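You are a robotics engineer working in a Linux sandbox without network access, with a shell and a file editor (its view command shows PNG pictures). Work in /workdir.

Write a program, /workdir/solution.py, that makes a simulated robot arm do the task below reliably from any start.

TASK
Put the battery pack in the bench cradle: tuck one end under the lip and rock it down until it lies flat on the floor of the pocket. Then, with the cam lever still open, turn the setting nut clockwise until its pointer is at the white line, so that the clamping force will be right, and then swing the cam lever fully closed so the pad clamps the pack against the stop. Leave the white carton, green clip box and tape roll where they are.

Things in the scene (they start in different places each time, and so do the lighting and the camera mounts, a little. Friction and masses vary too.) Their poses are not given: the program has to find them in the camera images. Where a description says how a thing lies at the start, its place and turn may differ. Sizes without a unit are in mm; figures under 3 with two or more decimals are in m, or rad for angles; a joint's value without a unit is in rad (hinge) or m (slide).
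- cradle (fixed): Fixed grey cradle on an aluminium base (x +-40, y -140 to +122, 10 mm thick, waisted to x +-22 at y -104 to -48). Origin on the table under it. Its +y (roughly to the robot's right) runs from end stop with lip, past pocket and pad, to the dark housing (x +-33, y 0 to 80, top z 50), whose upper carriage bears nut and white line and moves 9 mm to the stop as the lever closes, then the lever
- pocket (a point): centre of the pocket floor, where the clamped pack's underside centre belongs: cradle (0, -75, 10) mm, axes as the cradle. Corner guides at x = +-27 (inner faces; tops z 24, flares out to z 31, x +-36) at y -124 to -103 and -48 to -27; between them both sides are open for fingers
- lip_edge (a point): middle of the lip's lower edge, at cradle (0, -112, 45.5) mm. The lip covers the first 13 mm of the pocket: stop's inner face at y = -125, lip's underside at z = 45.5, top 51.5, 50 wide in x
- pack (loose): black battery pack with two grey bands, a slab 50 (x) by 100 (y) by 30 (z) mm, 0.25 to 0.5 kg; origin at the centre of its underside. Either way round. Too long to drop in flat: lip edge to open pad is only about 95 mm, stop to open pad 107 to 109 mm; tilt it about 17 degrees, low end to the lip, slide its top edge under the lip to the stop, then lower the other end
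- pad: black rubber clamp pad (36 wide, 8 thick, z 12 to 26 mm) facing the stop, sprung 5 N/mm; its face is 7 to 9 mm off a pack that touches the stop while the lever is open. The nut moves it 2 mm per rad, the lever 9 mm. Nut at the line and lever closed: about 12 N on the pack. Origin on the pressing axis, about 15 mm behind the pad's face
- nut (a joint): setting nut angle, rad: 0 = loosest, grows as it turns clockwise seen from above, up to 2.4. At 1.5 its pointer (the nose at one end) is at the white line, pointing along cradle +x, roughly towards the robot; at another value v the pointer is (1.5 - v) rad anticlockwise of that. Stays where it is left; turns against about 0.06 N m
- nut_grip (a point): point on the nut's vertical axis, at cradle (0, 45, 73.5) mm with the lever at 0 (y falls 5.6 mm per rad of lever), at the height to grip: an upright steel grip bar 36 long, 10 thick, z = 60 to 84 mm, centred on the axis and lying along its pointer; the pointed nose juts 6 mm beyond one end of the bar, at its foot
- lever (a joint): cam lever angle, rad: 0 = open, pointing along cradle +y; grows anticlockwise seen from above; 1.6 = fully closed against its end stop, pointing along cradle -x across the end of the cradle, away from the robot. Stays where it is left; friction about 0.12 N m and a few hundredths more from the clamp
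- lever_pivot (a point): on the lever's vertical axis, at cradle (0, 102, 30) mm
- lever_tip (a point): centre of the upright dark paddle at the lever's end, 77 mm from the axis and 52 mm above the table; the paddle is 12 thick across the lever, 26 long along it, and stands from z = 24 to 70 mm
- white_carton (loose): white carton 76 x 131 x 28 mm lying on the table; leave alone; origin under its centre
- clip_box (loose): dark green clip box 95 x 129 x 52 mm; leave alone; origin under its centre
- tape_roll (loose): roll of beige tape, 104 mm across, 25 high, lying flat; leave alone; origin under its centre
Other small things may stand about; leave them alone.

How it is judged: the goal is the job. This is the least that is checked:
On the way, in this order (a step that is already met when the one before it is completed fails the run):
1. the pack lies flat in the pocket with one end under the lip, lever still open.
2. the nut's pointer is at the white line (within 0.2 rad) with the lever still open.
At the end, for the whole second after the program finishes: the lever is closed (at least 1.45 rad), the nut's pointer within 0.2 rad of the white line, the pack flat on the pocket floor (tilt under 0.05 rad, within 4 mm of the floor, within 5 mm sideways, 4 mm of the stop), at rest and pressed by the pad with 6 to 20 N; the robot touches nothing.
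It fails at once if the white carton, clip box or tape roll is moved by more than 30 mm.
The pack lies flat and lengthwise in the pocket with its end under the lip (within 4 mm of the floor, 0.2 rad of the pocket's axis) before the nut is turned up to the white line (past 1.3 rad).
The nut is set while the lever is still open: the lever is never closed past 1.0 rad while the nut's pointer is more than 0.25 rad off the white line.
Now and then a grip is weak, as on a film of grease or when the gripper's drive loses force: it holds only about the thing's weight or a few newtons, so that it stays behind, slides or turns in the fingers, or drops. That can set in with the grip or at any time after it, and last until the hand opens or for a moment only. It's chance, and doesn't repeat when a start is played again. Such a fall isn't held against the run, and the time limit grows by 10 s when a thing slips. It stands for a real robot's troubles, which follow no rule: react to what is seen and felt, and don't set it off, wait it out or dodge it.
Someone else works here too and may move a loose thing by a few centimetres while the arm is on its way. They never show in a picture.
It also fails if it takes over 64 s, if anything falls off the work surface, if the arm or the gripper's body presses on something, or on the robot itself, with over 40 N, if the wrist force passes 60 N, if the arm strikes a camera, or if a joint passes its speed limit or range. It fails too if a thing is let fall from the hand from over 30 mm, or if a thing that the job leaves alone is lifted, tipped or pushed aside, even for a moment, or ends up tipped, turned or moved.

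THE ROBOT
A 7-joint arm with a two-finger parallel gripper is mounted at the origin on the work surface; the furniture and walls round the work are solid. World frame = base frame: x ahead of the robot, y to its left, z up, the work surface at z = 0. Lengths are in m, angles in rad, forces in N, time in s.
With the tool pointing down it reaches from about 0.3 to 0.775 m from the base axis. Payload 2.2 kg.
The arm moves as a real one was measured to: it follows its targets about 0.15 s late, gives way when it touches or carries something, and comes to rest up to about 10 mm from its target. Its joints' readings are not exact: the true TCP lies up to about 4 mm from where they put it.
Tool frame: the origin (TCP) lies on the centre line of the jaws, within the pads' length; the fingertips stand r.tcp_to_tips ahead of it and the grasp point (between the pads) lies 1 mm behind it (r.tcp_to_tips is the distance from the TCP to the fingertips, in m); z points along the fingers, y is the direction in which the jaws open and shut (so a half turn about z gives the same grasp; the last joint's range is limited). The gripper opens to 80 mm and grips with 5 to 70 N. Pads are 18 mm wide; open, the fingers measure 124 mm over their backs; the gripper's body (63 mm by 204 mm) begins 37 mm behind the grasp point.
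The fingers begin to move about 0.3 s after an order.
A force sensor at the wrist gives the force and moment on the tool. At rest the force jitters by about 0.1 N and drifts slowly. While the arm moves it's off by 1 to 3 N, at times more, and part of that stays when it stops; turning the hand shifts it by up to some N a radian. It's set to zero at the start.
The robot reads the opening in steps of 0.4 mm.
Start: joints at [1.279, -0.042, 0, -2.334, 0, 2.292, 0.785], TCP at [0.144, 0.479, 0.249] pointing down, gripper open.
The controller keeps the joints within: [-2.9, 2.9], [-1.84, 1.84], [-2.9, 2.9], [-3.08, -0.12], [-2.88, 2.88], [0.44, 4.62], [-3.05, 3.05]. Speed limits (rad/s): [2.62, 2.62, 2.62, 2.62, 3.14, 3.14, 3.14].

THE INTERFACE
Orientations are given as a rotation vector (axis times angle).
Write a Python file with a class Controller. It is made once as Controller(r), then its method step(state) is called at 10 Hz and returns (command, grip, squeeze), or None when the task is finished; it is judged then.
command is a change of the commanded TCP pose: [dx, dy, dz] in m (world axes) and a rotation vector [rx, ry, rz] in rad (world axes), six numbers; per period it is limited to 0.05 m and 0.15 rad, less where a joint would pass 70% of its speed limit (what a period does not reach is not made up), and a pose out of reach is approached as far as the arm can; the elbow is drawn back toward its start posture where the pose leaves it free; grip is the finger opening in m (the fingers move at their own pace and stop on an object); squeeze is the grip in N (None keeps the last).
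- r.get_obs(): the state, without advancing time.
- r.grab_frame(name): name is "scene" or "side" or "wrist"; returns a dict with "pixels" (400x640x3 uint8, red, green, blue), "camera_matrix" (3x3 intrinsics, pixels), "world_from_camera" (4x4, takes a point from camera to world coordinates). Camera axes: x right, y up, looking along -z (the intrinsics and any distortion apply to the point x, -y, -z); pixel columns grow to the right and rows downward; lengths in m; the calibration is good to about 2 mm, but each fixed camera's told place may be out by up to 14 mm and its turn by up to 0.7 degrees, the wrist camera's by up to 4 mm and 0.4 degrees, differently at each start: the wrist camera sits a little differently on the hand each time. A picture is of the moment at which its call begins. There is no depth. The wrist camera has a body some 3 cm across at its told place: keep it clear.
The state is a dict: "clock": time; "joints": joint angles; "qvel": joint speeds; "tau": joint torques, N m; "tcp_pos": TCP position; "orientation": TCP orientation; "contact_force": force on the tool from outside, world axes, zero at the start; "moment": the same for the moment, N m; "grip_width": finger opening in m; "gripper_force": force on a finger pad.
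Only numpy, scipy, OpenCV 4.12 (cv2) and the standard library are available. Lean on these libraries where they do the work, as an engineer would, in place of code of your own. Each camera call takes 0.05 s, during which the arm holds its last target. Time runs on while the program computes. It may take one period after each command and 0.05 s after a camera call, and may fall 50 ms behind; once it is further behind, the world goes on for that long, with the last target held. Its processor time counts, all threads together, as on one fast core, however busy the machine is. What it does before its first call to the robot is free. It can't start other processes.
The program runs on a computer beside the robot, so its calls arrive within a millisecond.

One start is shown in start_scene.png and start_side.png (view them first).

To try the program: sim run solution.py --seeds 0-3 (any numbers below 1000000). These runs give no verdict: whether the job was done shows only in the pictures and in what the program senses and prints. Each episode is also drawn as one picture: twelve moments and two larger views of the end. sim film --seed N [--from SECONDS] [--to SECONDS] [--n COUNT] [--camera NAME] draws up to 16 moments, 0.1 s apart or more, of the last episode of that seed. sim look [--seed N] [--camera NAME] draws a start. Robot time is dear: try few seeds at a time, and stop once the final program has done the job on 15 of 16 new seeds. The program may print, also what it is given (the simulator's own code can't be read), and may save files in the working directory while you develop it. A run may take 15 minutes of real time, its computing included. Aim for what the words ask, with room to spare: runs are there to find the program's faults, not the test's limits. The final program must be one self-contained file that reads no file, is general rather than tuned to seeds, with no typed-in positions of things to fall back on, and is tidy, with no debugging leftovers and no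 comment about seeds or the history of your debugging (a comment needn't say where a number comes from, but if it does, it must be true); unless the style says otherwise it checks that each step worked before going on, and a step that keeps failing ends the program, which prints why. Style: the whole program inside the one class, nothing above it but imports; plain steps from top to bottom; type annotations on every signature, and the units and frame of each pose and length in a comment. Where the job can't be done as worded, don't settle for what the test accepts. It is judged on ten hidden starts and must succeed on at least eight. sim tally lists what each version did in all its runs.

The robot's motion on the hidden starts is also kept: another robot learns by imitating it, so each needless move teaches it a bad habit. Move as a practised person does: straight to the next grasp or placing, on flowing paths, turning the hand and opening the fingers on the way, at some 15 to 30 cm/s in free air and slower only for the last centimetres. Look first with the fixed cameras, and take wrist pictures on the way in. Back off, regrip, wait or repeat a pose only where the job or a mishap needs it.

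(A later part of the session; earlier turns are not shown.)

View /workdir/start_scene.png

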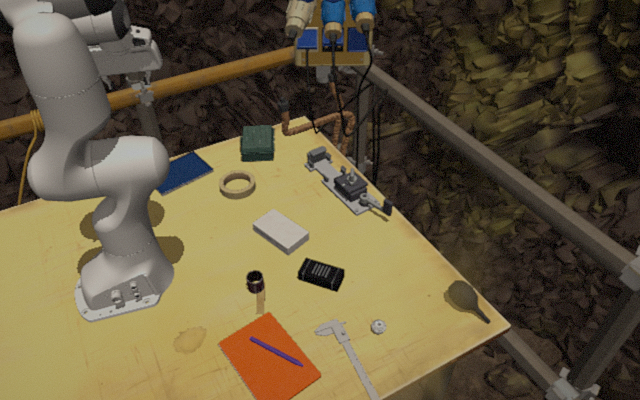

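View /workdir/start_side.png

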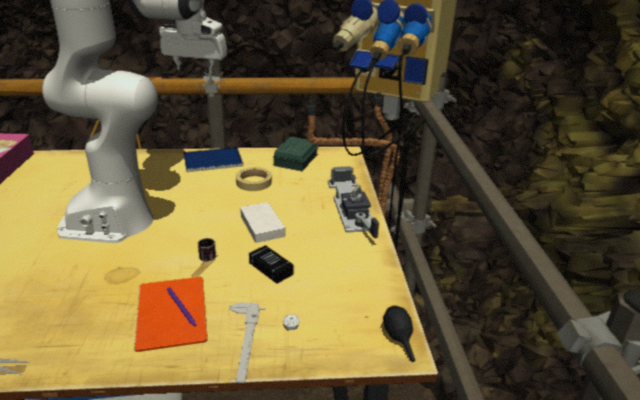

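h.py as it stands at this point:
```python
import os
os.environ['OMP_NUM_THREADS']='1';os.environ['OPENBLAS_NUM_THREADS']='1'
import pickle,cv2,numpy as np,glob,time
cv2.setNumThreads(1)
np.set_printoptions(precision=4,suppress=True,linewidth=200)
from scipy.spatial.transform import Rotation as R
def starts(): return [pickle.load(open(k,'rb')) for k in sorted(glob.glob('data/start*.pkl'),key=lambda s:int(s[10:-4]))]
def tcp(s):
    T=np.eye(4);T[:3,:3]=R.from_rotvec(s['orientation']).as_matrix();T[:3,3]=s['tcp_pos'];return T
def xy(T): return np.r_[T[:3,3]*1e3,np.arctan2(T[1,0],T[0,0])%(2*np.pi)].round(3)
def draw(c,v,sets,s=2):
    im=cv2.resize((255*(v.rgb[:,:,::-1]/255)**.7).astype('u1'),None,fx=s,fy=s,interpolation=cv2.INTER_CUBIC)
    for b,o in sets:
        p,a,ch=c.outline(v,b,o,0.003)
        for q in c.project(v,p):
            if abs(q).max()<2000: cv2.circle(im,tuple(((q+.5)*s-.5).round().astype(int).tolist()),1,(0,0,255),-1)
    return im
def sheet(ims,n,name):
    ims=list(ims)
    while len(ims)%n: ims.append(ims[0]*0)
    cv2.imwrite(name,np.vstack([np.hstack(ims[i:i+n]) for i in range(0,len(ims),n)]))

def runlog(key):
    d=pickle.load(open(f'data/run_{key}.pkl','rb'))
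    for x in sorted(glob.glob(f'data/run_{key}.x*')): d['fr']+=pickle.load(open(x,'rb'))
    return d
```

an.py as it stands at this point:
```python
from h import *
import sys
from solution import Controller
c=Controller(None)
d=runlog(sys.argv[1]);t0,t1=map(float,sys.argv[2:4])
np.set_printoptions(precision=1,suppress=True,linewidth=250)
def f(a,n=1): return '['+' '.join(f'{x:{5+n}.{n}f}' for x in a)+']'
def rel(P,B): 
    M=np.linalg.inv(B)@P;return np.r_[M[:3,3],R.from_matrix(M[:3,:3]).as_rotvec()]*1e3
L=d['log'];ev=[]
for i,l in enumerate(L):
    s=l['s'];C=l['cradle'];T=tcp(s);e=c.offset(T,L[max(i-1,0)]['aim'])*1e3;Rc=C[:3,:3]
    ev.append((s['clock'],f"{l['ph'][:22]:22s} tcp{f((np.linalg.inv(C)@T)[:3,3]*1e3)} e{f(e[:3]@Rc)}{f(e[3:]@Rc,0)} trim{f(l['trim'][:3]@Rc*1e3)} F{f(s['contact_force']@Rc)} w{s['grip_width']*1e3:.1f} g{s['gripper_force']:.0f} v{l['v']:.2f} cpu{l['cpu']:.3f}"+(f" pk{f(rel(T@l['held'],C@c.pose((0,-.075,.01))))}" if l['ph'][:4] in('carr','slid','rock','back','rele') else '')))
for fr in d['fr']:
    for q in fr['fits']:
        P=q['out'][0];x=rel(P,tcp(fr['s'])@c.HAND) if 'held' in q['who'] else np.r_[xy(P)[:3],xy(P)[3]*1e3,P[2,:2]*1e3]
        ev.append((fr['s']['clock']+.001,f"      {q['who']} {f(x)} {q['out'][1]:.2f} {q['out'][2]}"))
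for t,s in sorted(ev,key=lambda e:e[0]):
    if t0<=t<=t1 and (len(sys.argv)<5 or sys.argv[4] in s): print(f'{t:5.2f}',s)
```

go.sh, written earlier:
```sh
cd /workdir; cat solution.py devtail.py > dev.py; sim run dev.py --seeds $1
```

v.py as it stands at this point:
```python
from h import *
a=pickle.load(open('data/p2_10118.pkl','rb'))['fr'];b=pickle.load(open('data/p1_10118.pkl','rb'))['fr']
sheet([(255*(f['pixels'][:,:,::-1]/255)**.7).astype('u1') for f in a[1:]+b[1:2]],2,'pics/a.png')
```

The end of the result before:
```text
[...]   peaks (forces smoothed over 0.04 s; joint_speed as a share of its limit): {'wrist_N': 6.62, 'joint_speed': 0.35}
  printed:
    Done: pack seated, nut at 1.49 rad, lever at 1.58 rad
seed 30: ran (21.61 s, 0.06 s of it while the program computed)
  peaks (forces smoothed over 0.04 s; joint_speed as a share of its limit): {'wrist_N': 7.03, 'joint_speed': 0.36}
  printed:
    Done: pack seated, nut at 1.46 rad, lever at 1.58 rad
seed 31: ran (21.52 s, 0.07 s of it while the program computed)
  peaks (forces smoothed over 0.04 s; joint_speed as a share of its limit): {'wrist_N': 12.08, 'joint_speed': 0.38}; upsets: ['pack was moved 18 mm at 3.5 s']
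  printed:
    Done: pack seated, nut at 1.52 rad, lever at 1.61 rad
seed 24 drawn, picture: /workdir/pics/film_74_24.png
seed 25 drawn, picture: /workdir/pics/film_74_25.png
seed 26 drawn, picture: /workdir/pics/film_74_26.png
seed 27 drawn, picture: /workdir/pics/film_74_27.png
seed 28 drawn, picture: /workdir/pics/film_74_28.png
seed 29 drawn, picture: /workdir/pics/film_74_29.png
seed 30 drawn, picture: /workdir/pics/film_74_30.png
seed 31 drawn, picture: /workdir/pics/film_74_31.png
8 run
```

```bash
cd /workdir && cat > t17.py <<'E'
from h import *
import sys
ims=[]
for s in range(int(sys.argv[2]),int(sys.argv[3])+1):
    im=cv2.imread(f'pics/film_{sys.argv[1]}_{s}.png')
    a=cv2.resize(im[850:1060,840:1080],(400,350),interpolation=cv2.INTER_CUBIC);b=cv2.resize(im[520:625,1000:1120],(400,350),interpolation=cv2.INTER_CUBIC)
    cv2.putText(a,str(s),(5,25),0,.8,(0,0,255),2);ims+=[a,b]
sheet(ims,4,'pics/a.png')
E
python3 t17.py 74 24 31; sim film --seed 31 --from 8 --to 16.5 --n 12 --camera wrist
```

View /workdir/pics/a.png

```text
picture: /workdir/pics/part_4_31.png
```

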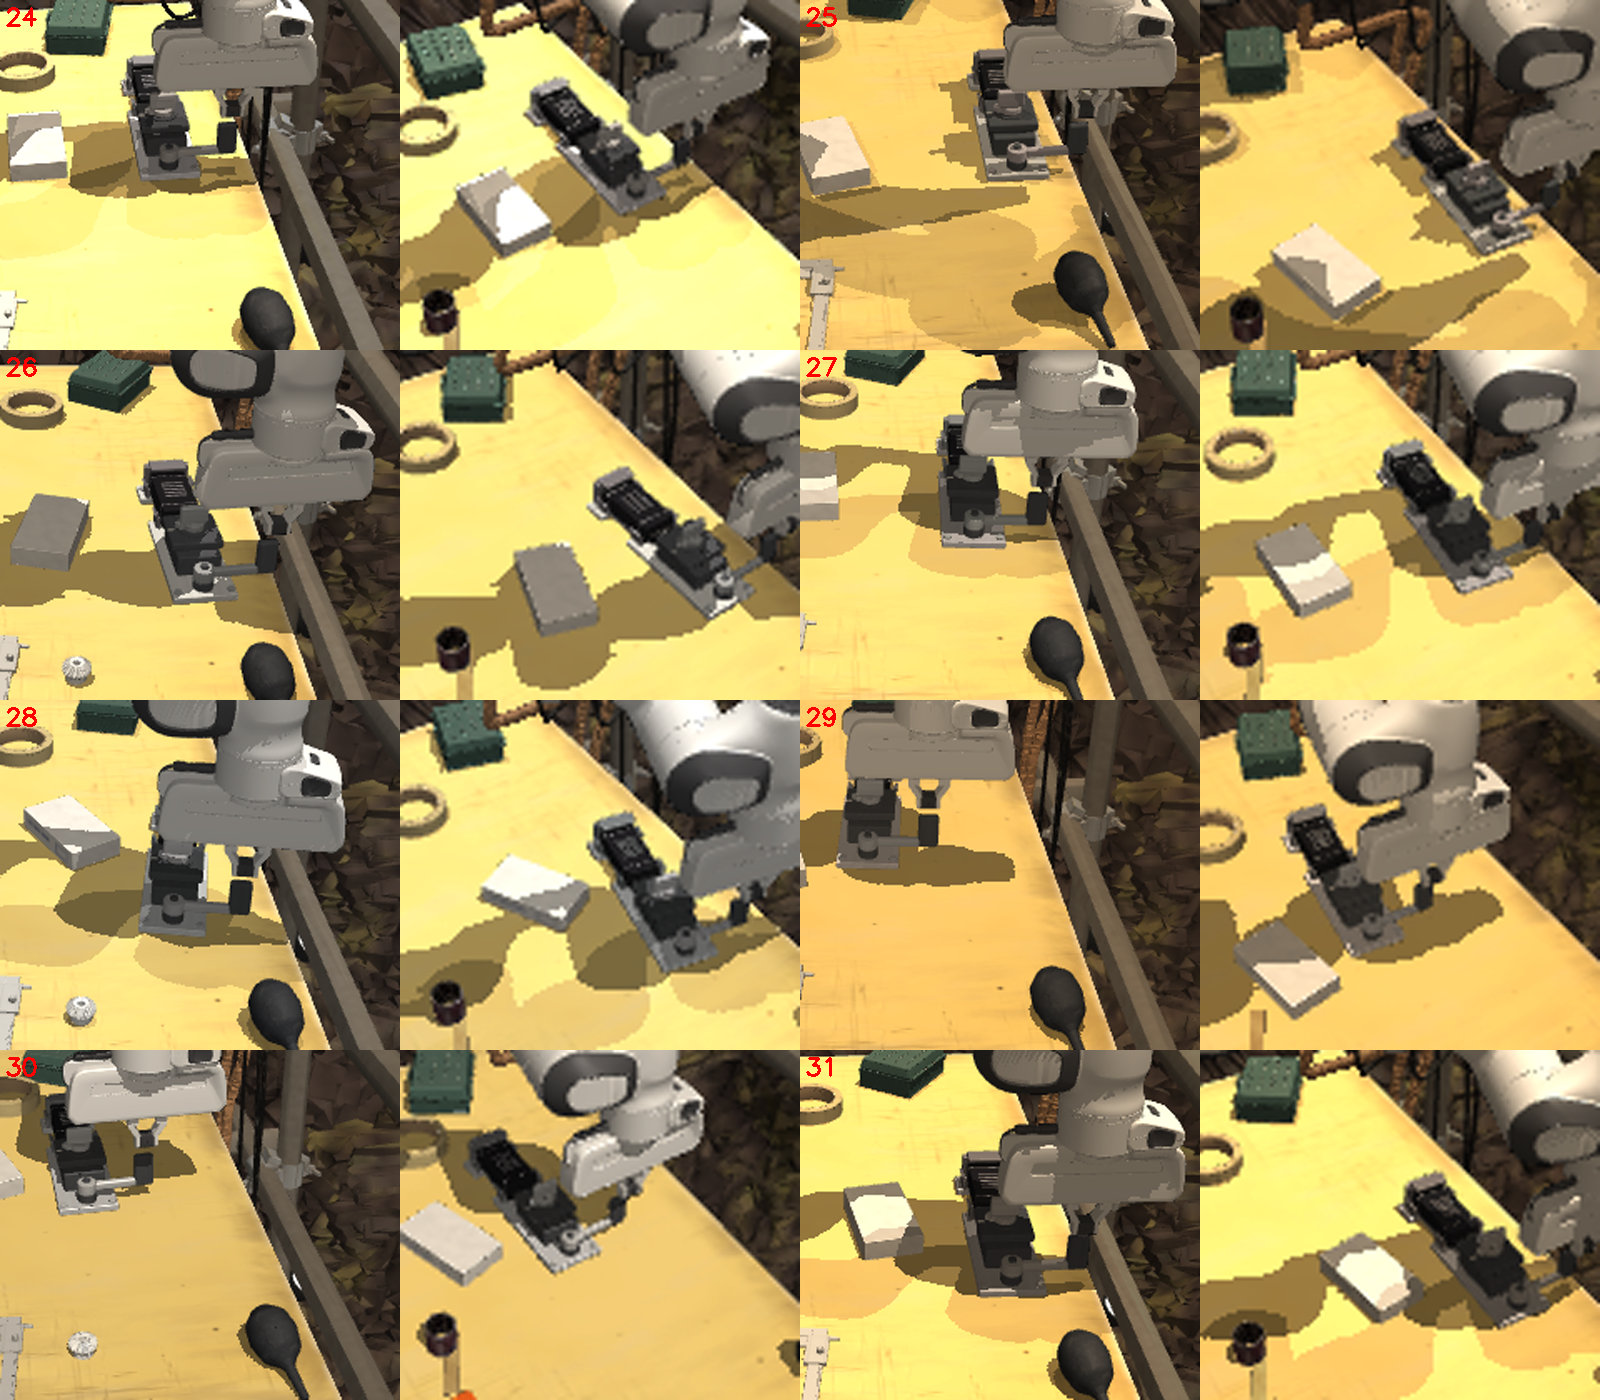

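View /workdir/pics/part_4_31.png

```bash
cd /workdir && sim run solution.py --seeds 32-39
```

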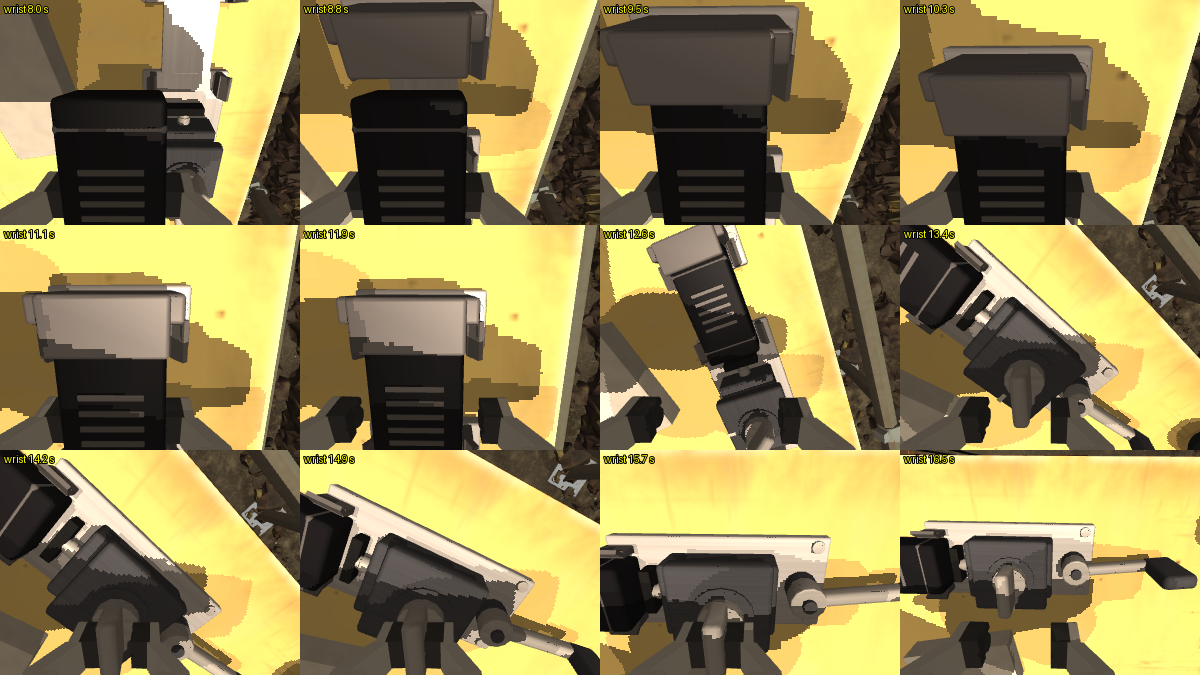

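```text
seed 32: ran (26.26 s, 0.06 s of it while the program computed)
  peaks (forces smoothed over 0.04 s; joint_speed as a share of its limit): {'wrist_N': 8.78, 'joint_speed': 0.35}
  printed:
    Done: pack seated, nut at 1.49 rad, lever at 1.58 rad
seed 33: ran (28.61 s, 0.06 s of it while the program computed)
  peaks (forces smoothed over 0.04 s; joint_speed as a share of its limit): {'wrist_N': 7.04, 'joint_speed': 0.43}; upsets: ['pack was moved 18 mm at 3.2 s']
  printed:
    Done: pack seated, nut at 1.51 rad, lever at 1.56 rad
seed 34: ran (23.83 s, 0.08 s of it while the program computed)
  peaks (forces smoothed over 0.04 s; joint_speed as a share of its limit): {'wrist_N': 8.58, 'joint_speed': 0.37}
  printed:
    Done: pack seated, nut at 1.52 rad, lever at 1.58 rad
seed 35: ran (21.82 s, 0.07 s of it while the program computed)
  peaks (forces smoothed over 0.04 s; joint_speed as a share of its limit): {'wrist_N': 7.58, 'joint_speed': 0.39}; upsets: ['pack was moved 22 mm at 2.6 s']
  printed:
    Done: pack seated, nut at 1.46 rad, lever at 1.57 rad
seed 36: ran (20.96 s, 0.06 s of it while the program computed)
  peaks (forces smoothed over 0.04 s; joint_speed as a share of its limit): {'wrist_N': 7.45, 'joint_speed': 0.37}
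  printed:
    Done: pack seated, nut at 1.48 rad, lever at 1.62 rad
seed 37: ran (22.01 s, 0.06 s of it while the program computed)
  peaks (forces smoothed over 0.04 s; joint_speed as a share of its limit): {'wrist_N': 8.94, 'joint_speed': 0.38}
  printed:
    Done: pack seated, nut at 1.50 rad, lever at 1.58 rad
seed 38: ran (20.71 s, 0.06 s of it while the program computed)
  peaks (forces smoothed over 0.04 s; joint_speed as a share of its limit): {'wrist_N': 7.16, 'joint_speed': 0.36}; upsets: ['pack was moved 34 mm at 2.7 s']
  printed:
    Done: pack seated, nut at 1.51 rad, lever at 1.59 rad
seed 39: ran (21.52 s, 0.07 s of it while the program computed)
  peaks (forces smoothed over 0.04 s; joint_speed as a share of its limit): {'wrist_N': 7.81, 'joint_speed': 0.39}
  printed:
    Done: pack seated, nut at 1.49 rad, lever at 1.61 rad
seed 32 drawn, picture: /workdir/pics/film_82_32.png
seed 33 drawn, picture: /workdir/pics/film_82_33.png
seed 34 drawn, picture: /workdir/pics/film_82_34.png
seed 35 drawn, picture: /workdir/pics/film_82_35.png
seed 36 drawn, picture: /workdir/pics/film_82_36.png
seed 37 drawn, picture: /workdir/pics/film_82_37.png
seed 38 drawn, picture: /workdir/pics/film_82_38.png
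seed 39 drawn, picture: /workdir/pics/film_82_39.png
8 run
```

```bash
cd /workdir && python3 t17.py 82 32 39; sim film --seed 32 --from 4 --to 19 --n 16 --camera wrist; sim film --seed 33 --from 4 --to 20 --n 16 --camera wrist;  sim film --seed 34 --from 4 --to 17 --n 16 --camera wrist; sim tally | tail -14
```

View /workdir/pics/a.png

```text
picture: /workdir/pics/part_5_32.png
picture: /workdir/pics/part_6_33.png
picture: /workdir/pics/part_7_34.png
versions 1-3: 28 runs
version 4, dev.py: 1 runs, on seeds 1; peak wrist force 16 N, highest fall 4 mm, largest shift of a thing to be left alone 0 mm
version 5, dev.py: 4 runs, on seeds 0-3; peak wrist force 23 N, highest fall 2 mm, largest shift of a thing to be left alone 0 mm
version 6, dev.py: 6 runs, on seeds 8-13; peak wrist force 8 N, highest fall 0 mm, largest shift of a thing to be left alone 0 mm
version 7, dev.py: 1 runs, on seeds 12; peak wrist force 7 N, highest fall 0 mm, largest shift of a thing to be left alone 0 mm
version 8, dev.py: 10 runs, on seeds 14-23; peak wrist force 40 N, highest fall 0 mm, largest shift of a thing to be left alone 0 mm
version 9, probe2b.py: 1 runs, on seeds 2; peak wrist force 1 N, highest fall 0 mm, largest shift of a thing to be left alone 0 mm
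version 10, dev.py: 4 runs, on seeds 4,14,22-23; peak wrist force 39 N, highest fall 0 mm, largest shift of a thing to be left alone 0 mm
version 11, dev.py: 3 runs, on seeds 4,22-23; peak wrist force 59 N, highest fall 1 mm, largest shift of a thing to be left alone 0 mm
version 12, dev.py: 2 runs, on seeds 12,23; peak wrist force 11 N, highest fall 0 mm, largest shift of a thing to be left alone 0 mm
version 13, dev.py: 4 runs, on seeds 15-17,20; peak wrist force 9 N, highest fall 68 mm, largest shift of a thing to be left alone 24 mm
version 14, dev.py: 2 runs, on seeds 20-21; peak wrist force 16 N, highest fall 64 mm, largest shift of a thing to be left alone 1 mm
version 15, solution.py as it stands: 16 runs, on seeds 24-39; peak wrist force 12 N, highest fall 1 mm, largest shift of a thing to be left alone 0 mm
```

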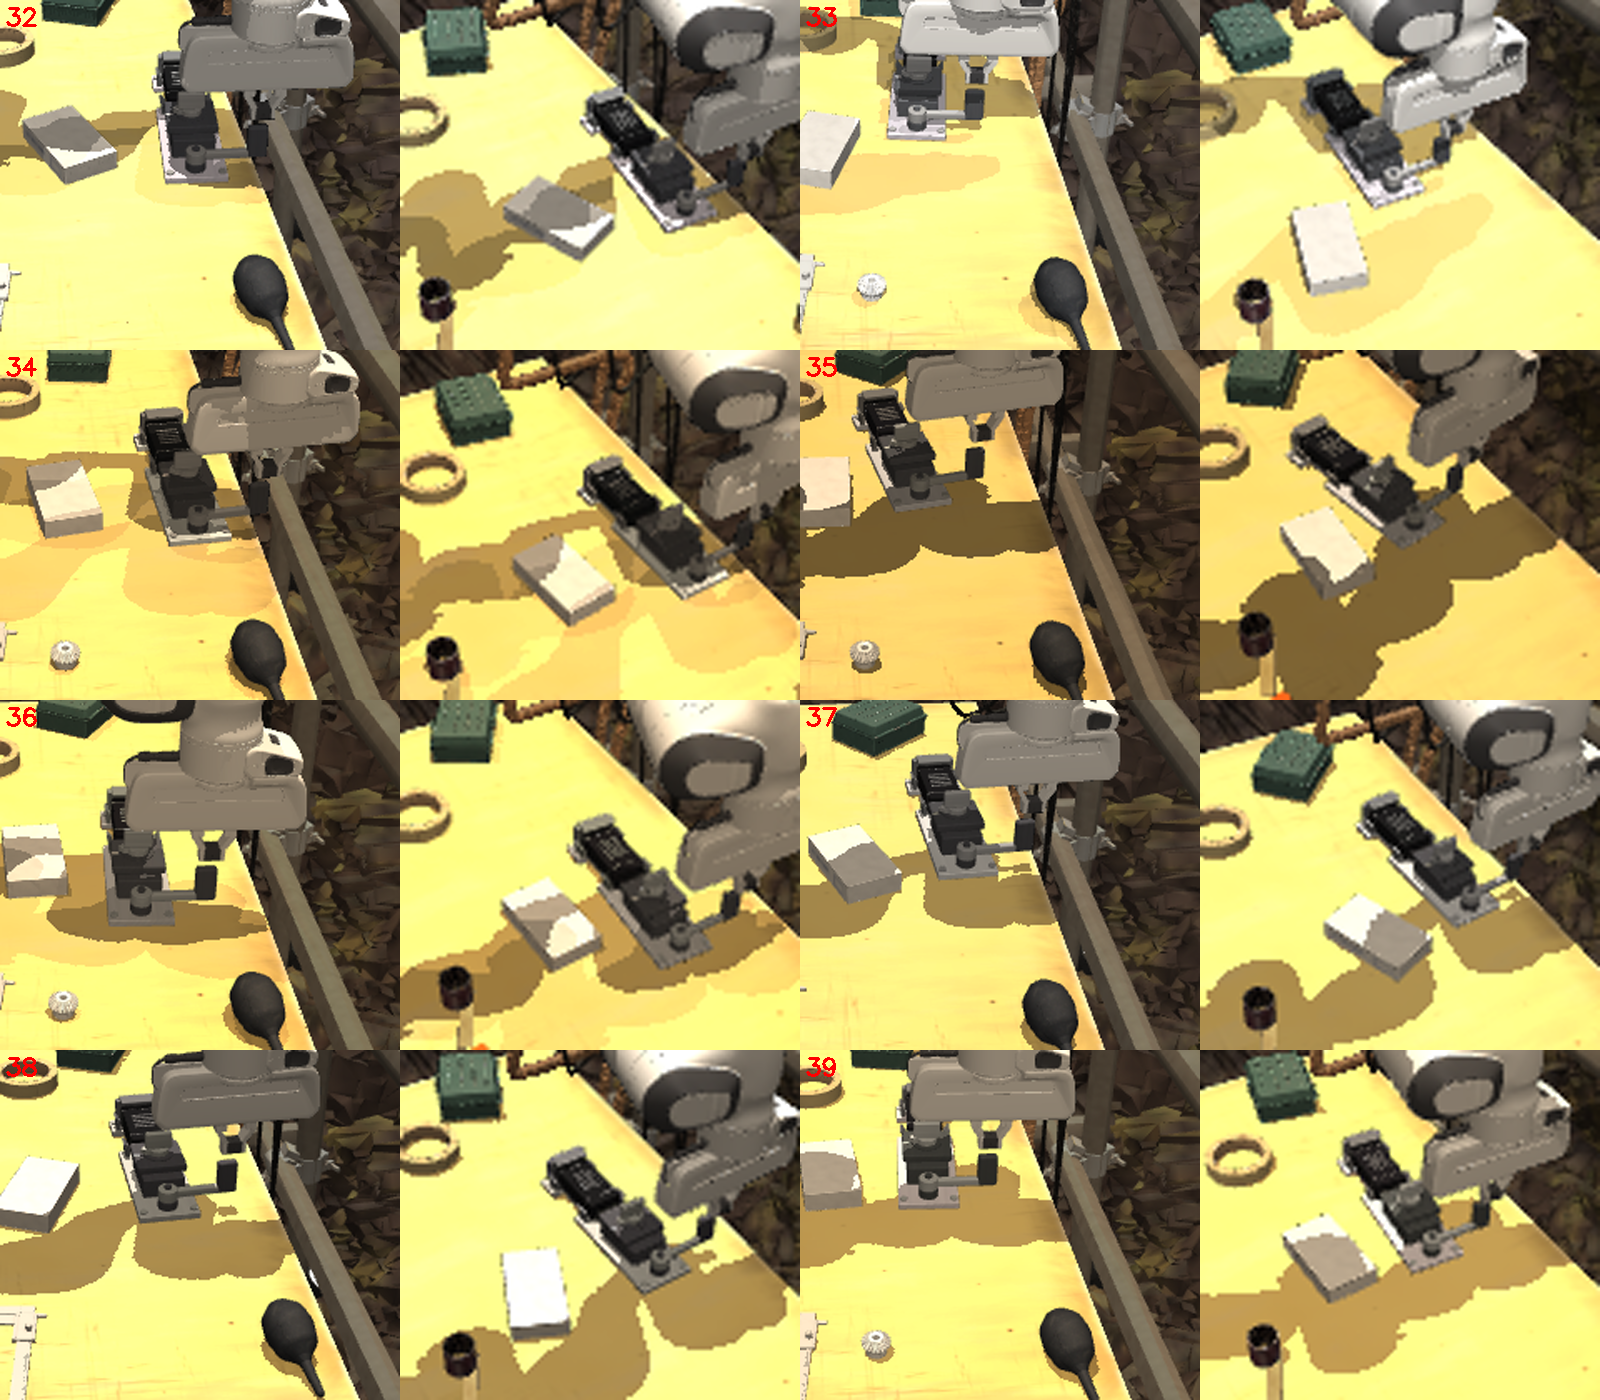

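View /workdir/pics/part_5_32.png

View /workdir/pics/part_6_33.png

View /workdir/pics/part_7_34.png

```bash
cd /workdir && python3 an.py 24130 6.9 11.6 | grep -v -E 'sight_cradle|sight_pack' | cut -c1-175; python3 -c "
from h import *
print(xy(runlog(24130)['log'][-1]['cradle']))"
```

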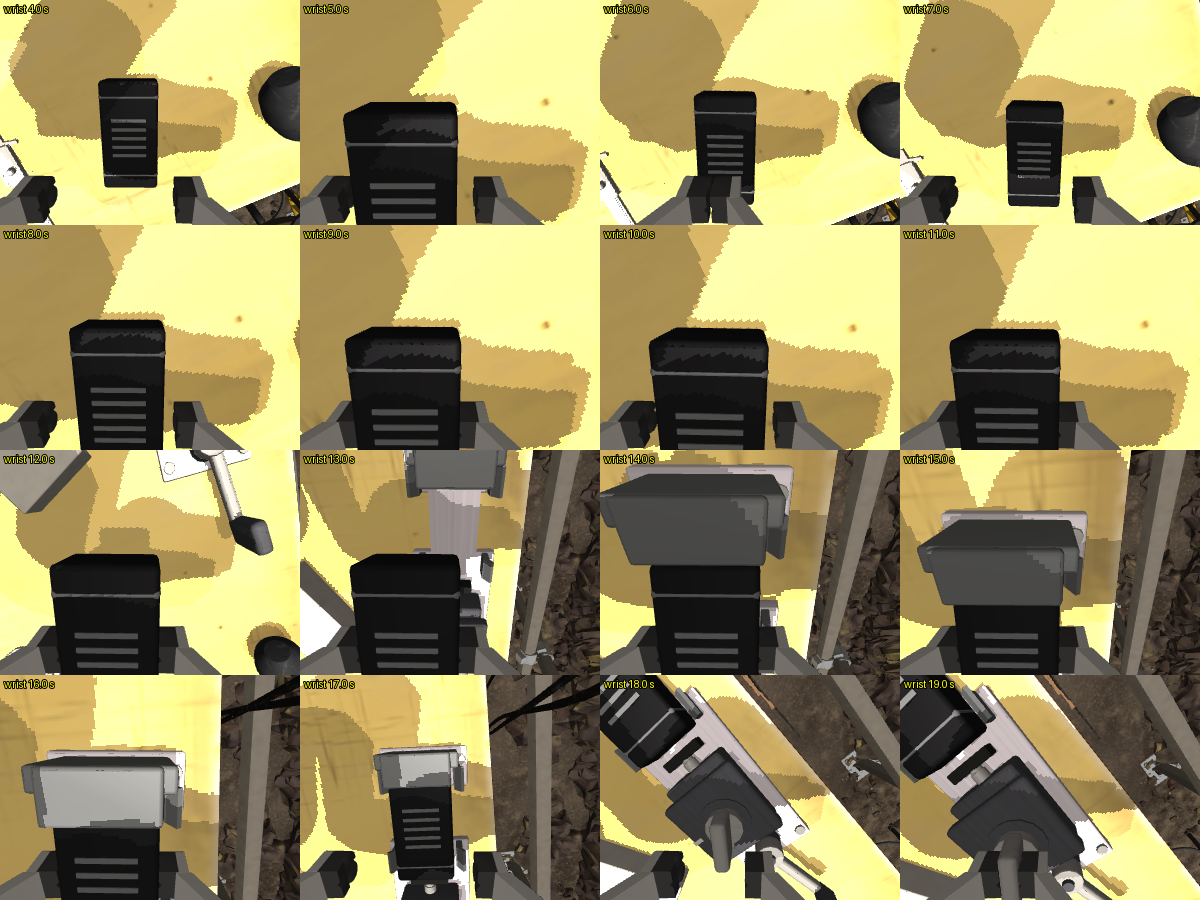

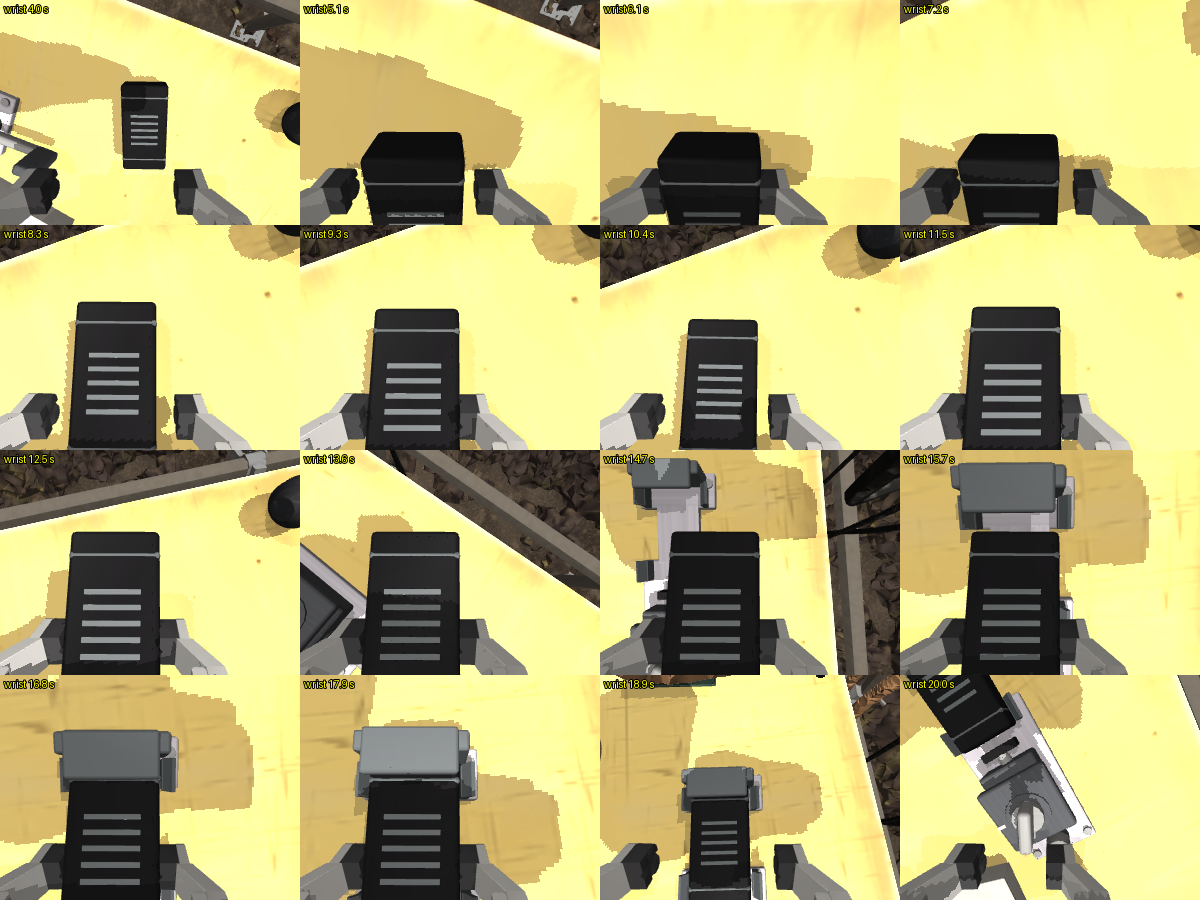

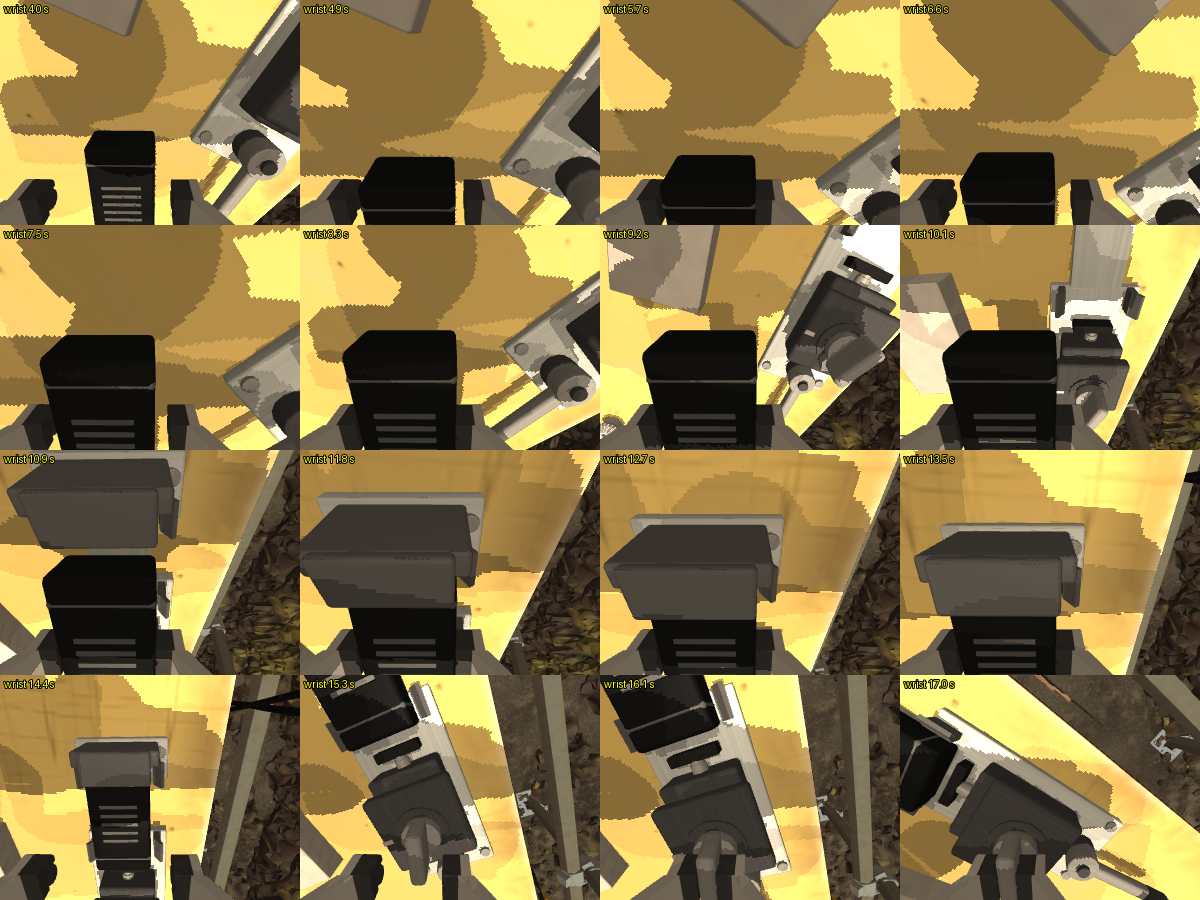

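```text
 6.90 carry_pack/travel      tcp[  38.7  200.8  120.3] e[ -11.7   47.0    2.1][  -11    16  -168] trim[  -0.3    0.7    0.7] F[   0.5   -0.3   -2.2] w49.5 g60 v0.30 cpu0.062 p
 6.90       sight_held [  -0.2    3.7  -18.3  148.9    0.3    1.1] 0.97 70
 7.05 carry_pack/travel      tcp[  48.7  164.3  120.2] e[  -9.8   47.9    2.2][  -15    18  -166] trim[  -0.3    0.6    0.6] F[   1.5   -0.4   -3.2] w49.5 g60 v0.29 cpu0.062 p
 7.05       sight_held [  -0.2    3.7  -18.2  149.6    0.3    1.3] 0.99 71
 7.20 recover_pack/wait_for/ tcp[  56.3  127.4  121.0] e[  -7.8   48.8    3.4][  -19    22  -160] trim[  -0.3    0.4   -0.2] F[  -1.5    0.2   -0.9] w54.4 g0 v0.00 cpu0.044
 7.20       sight_held [   1.6    0.1  -18.9  159.3    0.4    0.4] 0.24 23
 7.35 recover_pack/wait_for/ tcp[  61.6   90.2  123.1] e[  -2.5   11.7    5.5][   -2    19   -36] trim[  -0.0   -0.0   -1.5] F[  -1.3   -2.5    0.5] w55.9 g0 v0.00 cpu0.004
 7.45 recover_pack/wait_for/ tcp[  65.3   74.9  121.6] e[   1.2   -3.6    4.0][   -2    11    -1] trim[  -0.3    0.9   -2.5] F[   0.3   -2.1    0.5] w55.9 g0 v0.00 cpu0.004
 7.55 recover_pack/wait_for/ tcp[  67.5   71.6  119.3] e[   3.4   -6.9    1.7][   -3    -1     8] trim[  -1.1    2.6   -2.9] F[   0.8   -0.1    1.1] w55.9 g0 v0.00 cpu0.004
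 7.65 pick_pack/travel       tcp[  66.7   74.1  116.5] e[   2.6   -4.4   -1.1][   -3    -7     8] trim[  -1.4    3.0   -2.7] F[   0.6    0.5    0.1] w62.4 g0 v0.07 cpu0.200
 7.65       find_fallen_pack [ 439.1 -178.7  101.1 2447.0  -30.4   95.7] 0.00 0
 7.65       find_fallen_pack [ 428.9 -140.8    3.1 2801.0 -198.2    3.9] 1.00 98
 7.85 pick_pack/travel       tcp[  63.7   80.5  113.3] e[  -1.3   -4.2   -6.3][   -6   -23    -3] trim[  -1.3    2.7   -2.3] F[  -1.2    0.9    0.4] w68.0 g0 v0.17 cpu0.039
 8.00 pick_pack/travel       tcp[  63.5   82.9  113.8] e[  -4.9  -24.6  -11.6][  -17   -58   -14] trim[  -1.1    2.5   -2.0] F[   0.1   -1.5    0.2] w68.0 g0 v0.21 cpu0.040
 8.15 pick_pack/travel       tcp[  66.5   97.9  117.2] e[  -6.1  -38.0  -14.0][  -26   -78   -21] trim[  -1.0    2.3   -1.7] F[   1.2   -1.0    1.2] w62.0 g0 v0.25 cpu0.039
 8.30 pick_pack/travel       tcp[  71.8  126.3  124.1] e[  -5.5  -42.0    4.2][  -26   -84   -21] trim[  -1.0    2.2   -1.4] F[   1.2    0.2   -0.2] w58.2 g0 v0.21 cpu0.043
 8.45 pick_pack/travel       tcp[  78.6  156.7  124.3] e[   0.8  -15.1   35.6][  -11   -26     3] trim[  -1.0    2.2   -1.4] F[   0.8    2.7    2.2] w57.8 g0 v0.14 cpu0.066
 8.60 pick_pack/travel       tcp[  84.1  173.6  107.2] e[   6.4    3.3   40.6][   -3    -4     5] trim[  -1.4    1.9   -2.0] F[   1.6    0.8    0.2] w57.8 g0 v0.11 cpu0.048
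 8.75 pick_pack/travel       tcp[  82.1  173.3   78.0] e[   5.1    6.0   29.9][   -2    -7     3] trim[  -1.8    1.5   -2.5] F[  -0.2    0.5    0.2] w57.8 g0 v0.08 cpu0.035
 8.90 pick_pack/travel       tcp[  77.8  168.7   52.6] e[   1.9    3.2   16.8][   -2   -10     9] trim[  -1.9    1.3   -2.4] F[   0.3    0.1    0.4] w57.8 g0 v0.04 cpu0.034
 9.05 pick_pack/travel       tcp[  75.9  166.6   35.3] e[  -0.2    1.0    4.5][   -3   -10     1] trim[  -1.8    1.2   -1.6] F[   0.0    0.6    0.0] w57.8 g0 v0.03 cpu0.006
 9.15 pick_pack/travel       tcp[  75.4  165.8   29.1] e[  -0.7    0.1    1.3][   -3    -9    -2] trim[  -1.6    1.1   -0.5] F[  -0.6   -0.4   -0.8] w57.8 g0 v0.03 cpu0.006
 9.25 pick_pack/close_finger tcp[  75.8  165.3   26.0] e[  -0.3   -0.3   -1.6][   -2    -6    -2] trim[  -1.6    1.2    0.7] F[   0.5   -0.2    0.1] w57.8 g0 v0.00 cpu0.004
 9.35 pick_pack/close_finger tcp[  76.3  165.2   25.2] e[   0.3   -0.4   -2.3][   -0    -4    -2] trim[  -1.6    1.3    1.3] F[  -0.2    0.0    0.2] w57.8 g0 v0.00 cpu0.003
 9.45 pick_pack/close_finger tcp[  76.6  165.3   25.6] e[   0.5   -0.3   -1.9][    1     0    -2] trim[  -1.8    1.4    1.8] F[   0.5   -0.1   -0.0] w57.8 g0 v0.00 cpu0.003
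 9.55 pick_pack/close_finger tcp[  75.9  165.5   26.6] e[  -0.2   -0.1   -0.9][    2     3    -2] trim[  -1.7    1.4    2.0] F[   0.1    0.4   -0.3] w57.8 g0 v0.00 cpu0.004
 9.65 pick_pack/close_finger tcp[  74.9  165.6   28.1] e[  -1.1   -0.0    0.5][    3     5    -0] trim[  -1.4    1.4    1.9] F[   0.2   -0.1    0.4] w51.8 g0 v0.00 cpu0.003
 9.75 spin_pack/travel       tcp[  75.1  165.7   28.2] e[  -1.0    0.0    0.7][    2     4     2] trim[  -1.2    1.3    1.7] F[   0.0    0.2   -0.8] w49.5 g60 v0.07 cpu0.006
 9.85 spin_pack/travel       tcp[  75.2  165.7   28.1] e[   0.6    0.1   -0.5][   -5     4   -34] trim[  -1.1    1.2    1.5] F[  -0.4    0.2    0.5] w49.5 g60 v0.14 cpu0.006
 9.95 spin_pack/travel       tcp[  74.7  165.1   28.1] e[   2.8   -0.3   -2.4][  -18     6   -91] trim[  -1.0    1.2    1.4] F[   0.3    0.2    0.0] w49.5 g60 v0.16 cpu0.006
10.05 spin_pack/travel       tcp[  72.5  164.1   28.6] e[   3.8   -1.0   -3.6][  -27     5  -126] trim[  -0.8    1.1    1.3] F[  -1.0   -0.2   -1.3] w49.5 g60 v0.16 cpu0.006
10.15 spin_pack/travel       tcp[  69.2  163.2   29.4] e[   3.6   -1.4   -4.0][  -32     4  -141] trim[  -0.7    1.1    1.3] F[   0.4    1.7   -1.8] w49.5 g60 v0.16 cpu0.006
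10.25 spin_pack/travel       tcp[  66.1  162.4   30.3] e[   3.7   -1.6   -3.9][  -34     2  -148] trim[  -0.5    1.2    1.2] F[   1.0    0.9   -2.1] w49.5 g60 v0.16 cpu0.006
10.35 spin_pack/travel       tcp[  63.5  161.6   31.0] e[   4.1   -1.7   -3.3][  -35    -0  -150] trim[  -0.4    1.2    1.2] F[   1.1   -0.1   -3.8] w49.5 g60 v0.16 cpu0.006
10.45 spin_pack/travel       tcp[  60.7  160.8   31.9] e[   4.4   -1.6   -2.2][  -35    -1  -152] trim[  -0.3    1.4    1.3] F[   0.0    0.7   -3.0] w49.5 g60 v0.11 cpu0.006
10.55 spin_pack/travel       tcp[  58.3  160.0   32.7] e[   4.0   -1.7   -0.9][  -29    -4  -125] trim[  -0.2    1.7    1.5] F[   0.9   -0.9   -2.8] w49.5 g60 v0.07 cpu0.005
10.65 spin_pack/travel       tcp[  56.5  159.9   33.3] e[   3.6   -1.3    0.1][  -23    -5   -97] trim[  -0.2    2.0    1.5] F[   0.8   -1.2   -3.2] w49.5 g60 v0.05 cpu0.006
10.75 spin_pack/travel       tcp[  55.0  160.4   33.3] e[   3.1   -0.5    0.6][  -18    -4   -75] trim[  -0.4    2.2    1.6] F[  -0.3   -0.7   -1.0] w49.5 g60 v0.04 cpu0.005
10.85 spin_pack/travel       tcp[  53.7  160.3   33.5] e[   2.4   -0.3    1.0][  -13    -3   -56] trim[  -0.6    2.4    1.5] F[  -0.5   -1.4    0.6] w49.5 g60 v0.03 cpu0.005
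10.95 spin_pack/release_pack tcp[  52.5  159.8   33.8] e[   1.5   -0.7    1.5][   -9    -2   -35] trim[  -0.6    2.4    1.5] F[  -0.5   -1.1    0.7] w49.5 g60 v0.00 cpu0.004
11.05 spin_pack/release_pack tcp[  51.8  159.7   34.0] e[   0.8   -0.8    1.7][   -5    -1   -16] trim[  -0.6    2.4    1.5] F[  -0.4   -1.8    0.6] w49.5 g60 v0.00 cpu0.004
11.15 spin_pack/release_pack tcp[  51.6  159.7   34.0] e[   0.6   -0.7    1.7][   -3    -1    -8] trim[  -0.6    2.4    1.5] F[  -0.5   -1.5    1.3] w49.5 g60 v0.00 cpu0.004
11.25 spin_pack/release_pack tcp[  51.5  159.8   34.1] e[   0.6   -0.7    1.7][   -3    -1    -4] trim[  -0.6    2.4    1.5] F[  -0.5   -1.5    1.3] w49.5 g60 v0.00 cpu0.003
11.35 recover_pack/wait_for/ tcp[  51.8  160.1   33.8] e[   0.8   -0.4    1.4][   -1    -2     1] trim[  -0.8    2.5    1.1] F[   0.1    0.3   -0.0] w55.9 g0 v0.00 cpu0.004
11.45 pick_pack/travel       tcp[  52.1  160.6   33.3] e[   1.2    0.1    1.0][   -1    -3     3] trim[  -0.9    2.3    0.9] F[   0.5    0.4    0.1] w65.0 g0 v0.07 cpu0.137
11.45       find_fallen_pack [ 428.7 -136.0   -0.8 3493.0  -15.4   12.3] 0.95 110
11.60 pick_pack/travel       tcp[  52.3  160.9   32.9] e[   0.4    2.3    0.4][   23    25    -1] trim[  -1.0    2.2    0.8] F[   0.4    0.1    0.1] w68.0 g0 v0.10 cpu0.006
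[515.886 -18.298   0.117   2.961]
```

```bash
cd /workdir && bash go.sh 33 2>&1 | grep key; K=$(ls -t data/run_*.pkl | head -1 | sed 's/[^0-9]//g'); python3 an.py $K 6.5 11 | grep -E 'fallen|held|sight_pack|carry' | cut -c1-130; python3 -c "
from h import *
fr=[f for f in runlog(24130)['fr'] if f['name']=='wrist']
ims=[]
for t in (6.9,7.05,7.2,7.65,8.15,8.6,8.9,11.45,13.2,13.6,13.9,14.2):
    f=min(fr,key=lambda f:abs(f['s']['clock']-t));im=f['pixels'][:,:,::-1].copy();P=f['world_from_camera']@np.diag([1,-1,-1,1])
    for x in np.arange(.3,.5,.02):
        for y in np.arange(-.2,0,.02):
            r=f['camera_matrix']@(P[:3,:3].T@((x,y,.028)-P[:3,3]))
            if r[2]>.01: cv2.circle(im,tuple((r[:2]/r[2]).astype(int).tolist()),2 if abs(y+.1)>.001 and abs(x-.4)>.001 else 4,(0,0,255),-1)
    cv2.putText(im,'%.2f'%f['s']['clock'],(5,25),0,.8,(255,0,0),2);ims.append(cv2.resize(im,(480,300)))
sheet(ims,3,'pics/a.png')"
```

View /workdir/pics/a.png

```text
    key 20729 [('pick_pack', 0.0), ('spin_pack', 5.5), ('recover_pack', 7.1), ('pick_pack', 7.2), ('carry_pack', 9.1), ('slide_under_lip', 13.1), ('rock_down', 14.1), ('release_pack', 15.3), ('leave_pack', 15.7), ('turn_nut', 17.9), ('leave_nut', 20.4), ('close_lever', 21.9), ('', 24.6)] nut 1.51 lever 1.56
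 7.20       find_fallen_pack [ 536.5 -245.9    0.4 1193.0    4.2  -13.8] 1.00 54
 9.05 carry_pack/travel      tcp[ -66.0  266.4   23.1] e[  -2.3    1.0   -0.4][    1     7     1] trim[  -1.1    1.7    2.8] F[  -
 9.05       sight_held [  -0.0    2.7  -24.5  566.5    1.1   -0.8] 1.00 70
 9.20 carry_pack/travel      tcp[ -65.9  266.1   23.2] e[  -2.2    0.7   -7.3][    2     5     1] trim[  -0.9    1.5    2.6] F[  -
 9.20       sight_held [   0.0    2.7  -24.5  567.0    1.0   -0.5] 1.00 70
 9.35 carry_pack/travel      tcp[ -64.9  265.0   25.5] e[  -1.2   -0.3  -29.1][   -1    -0     0] trim[  -0.8    1.4    2.5] F[   
 9.35       sight_held [  -0.0    2.8  -24.5  569.7    0.9   -0.3] 1.00 70
 9.50 carry_pack/travel      tcp[ -65.2  265.1   40.2] e[  -1.5   -0.3  -41.3][   -3    -0    -5] trim[  -0.7    1.3    2.5] F[   
 9.50       sight_held [  -0.0    2.8  -24.5  570.3    0.8    0.0] 1.00 70
 9.65 carry_pack/travel      tcp[ -67.5  265.2   68.8] e[  -2.5   11.5  -34.9][  -12    11   -96] trim[  -0.6    1.2    2.5] F[  -
 9.65       sight_held [  -0.0    2.8  -24.5  571.0    0.8    0.1] 1.00 70
 9.80 carry_pack/travel      tcp[ -69.3  257.9   97.8] e[  -2.5   20.3  -12.6][   -6    14  -141] trim[  -0.3    1.1    2.3] F[   
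 9.80       sight_held [  -0.0    2.8  -24.5  571.0    0.8   -0.0] 1.00 70
 9.95 carry_pack/travel      tcp[ -67.4  244.5  112.8] e[   0.9   21.3   -1.1][  -10     9  -149] trim[  -0.3    0.9    1.9] F[   
 9.95       sight_held [   0.0    2.8  -24.5  571.4    0.8    0.1] 1.00 70
10.10 carry_pack/travel      tcp[ -65.6  229.2  115.5] e[   4.4   20.9   -0.7][  -15     3  -157] trim[  -0.3    0.8    1.7] F[  -
10.10       sight_held [   0.0    2.8  -24.5  571.7    0.7    0.3] 1.00 70
10.25 carry_pack/travel      tcp[ -64.6  214.2  116.6] e[   7.2   22.0   -1.2][  -12    -3  -168] trim[  -0.5    0.6    1.5] F[  -
10.25       sight_held [   0.0    2.8  -24.5  571.7    0.7    0.5] 1.00 70
10.40 carry_pack/travel      tcp[ -66.4  198.4  116.9] e[   7.2   22.3   -2.0][   -8    -6  -172] trim[  -0.6    0.5    1.4] F[   
10.40       sight_held [   0.0    2.8  -24.5  572.5    0.7    0.6] 1.00 70
10.55 carry_pack/travel      tcp[ -69.8  185.6  115.9] e[   5.2   23.0   -1.9][   -5    -6  -172] trim[  -0.6    0.4    1.4] F[   
10.55       sight_held [   0.0    2.8  -24.5  572.7    0.6    0.7] 1.00 70
10.70 carry_pack/travel      tcp[ -72.2  170.3  115.9] e[   4.2   24.7   -2.4][   -4    -4  -174] trim[  -0.6    0.3    1.3] F[  -
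10.70       sight_held [   0.0    2.8  -24.6  571.8    0.7    0.5] 1.00 70
10.85 carry_pack/travel      tcp[ -74.5  153.2  116.6] e[   3.3   24.5   -1.8][   -3    -1  -173] trim[  -0.6    0.2    1.2] F[  -
10.85       sight_held [   0.1    2.8  -24.6  571.3    0.7    0.4] 1.00 70
11.00 carry_pack/travel      tcp[ -77.0  135.7  117.7] e[   2.0   23.9   -1.0][   -3     3  -170] trim[  -0.6    0.1    1.1] F[
```

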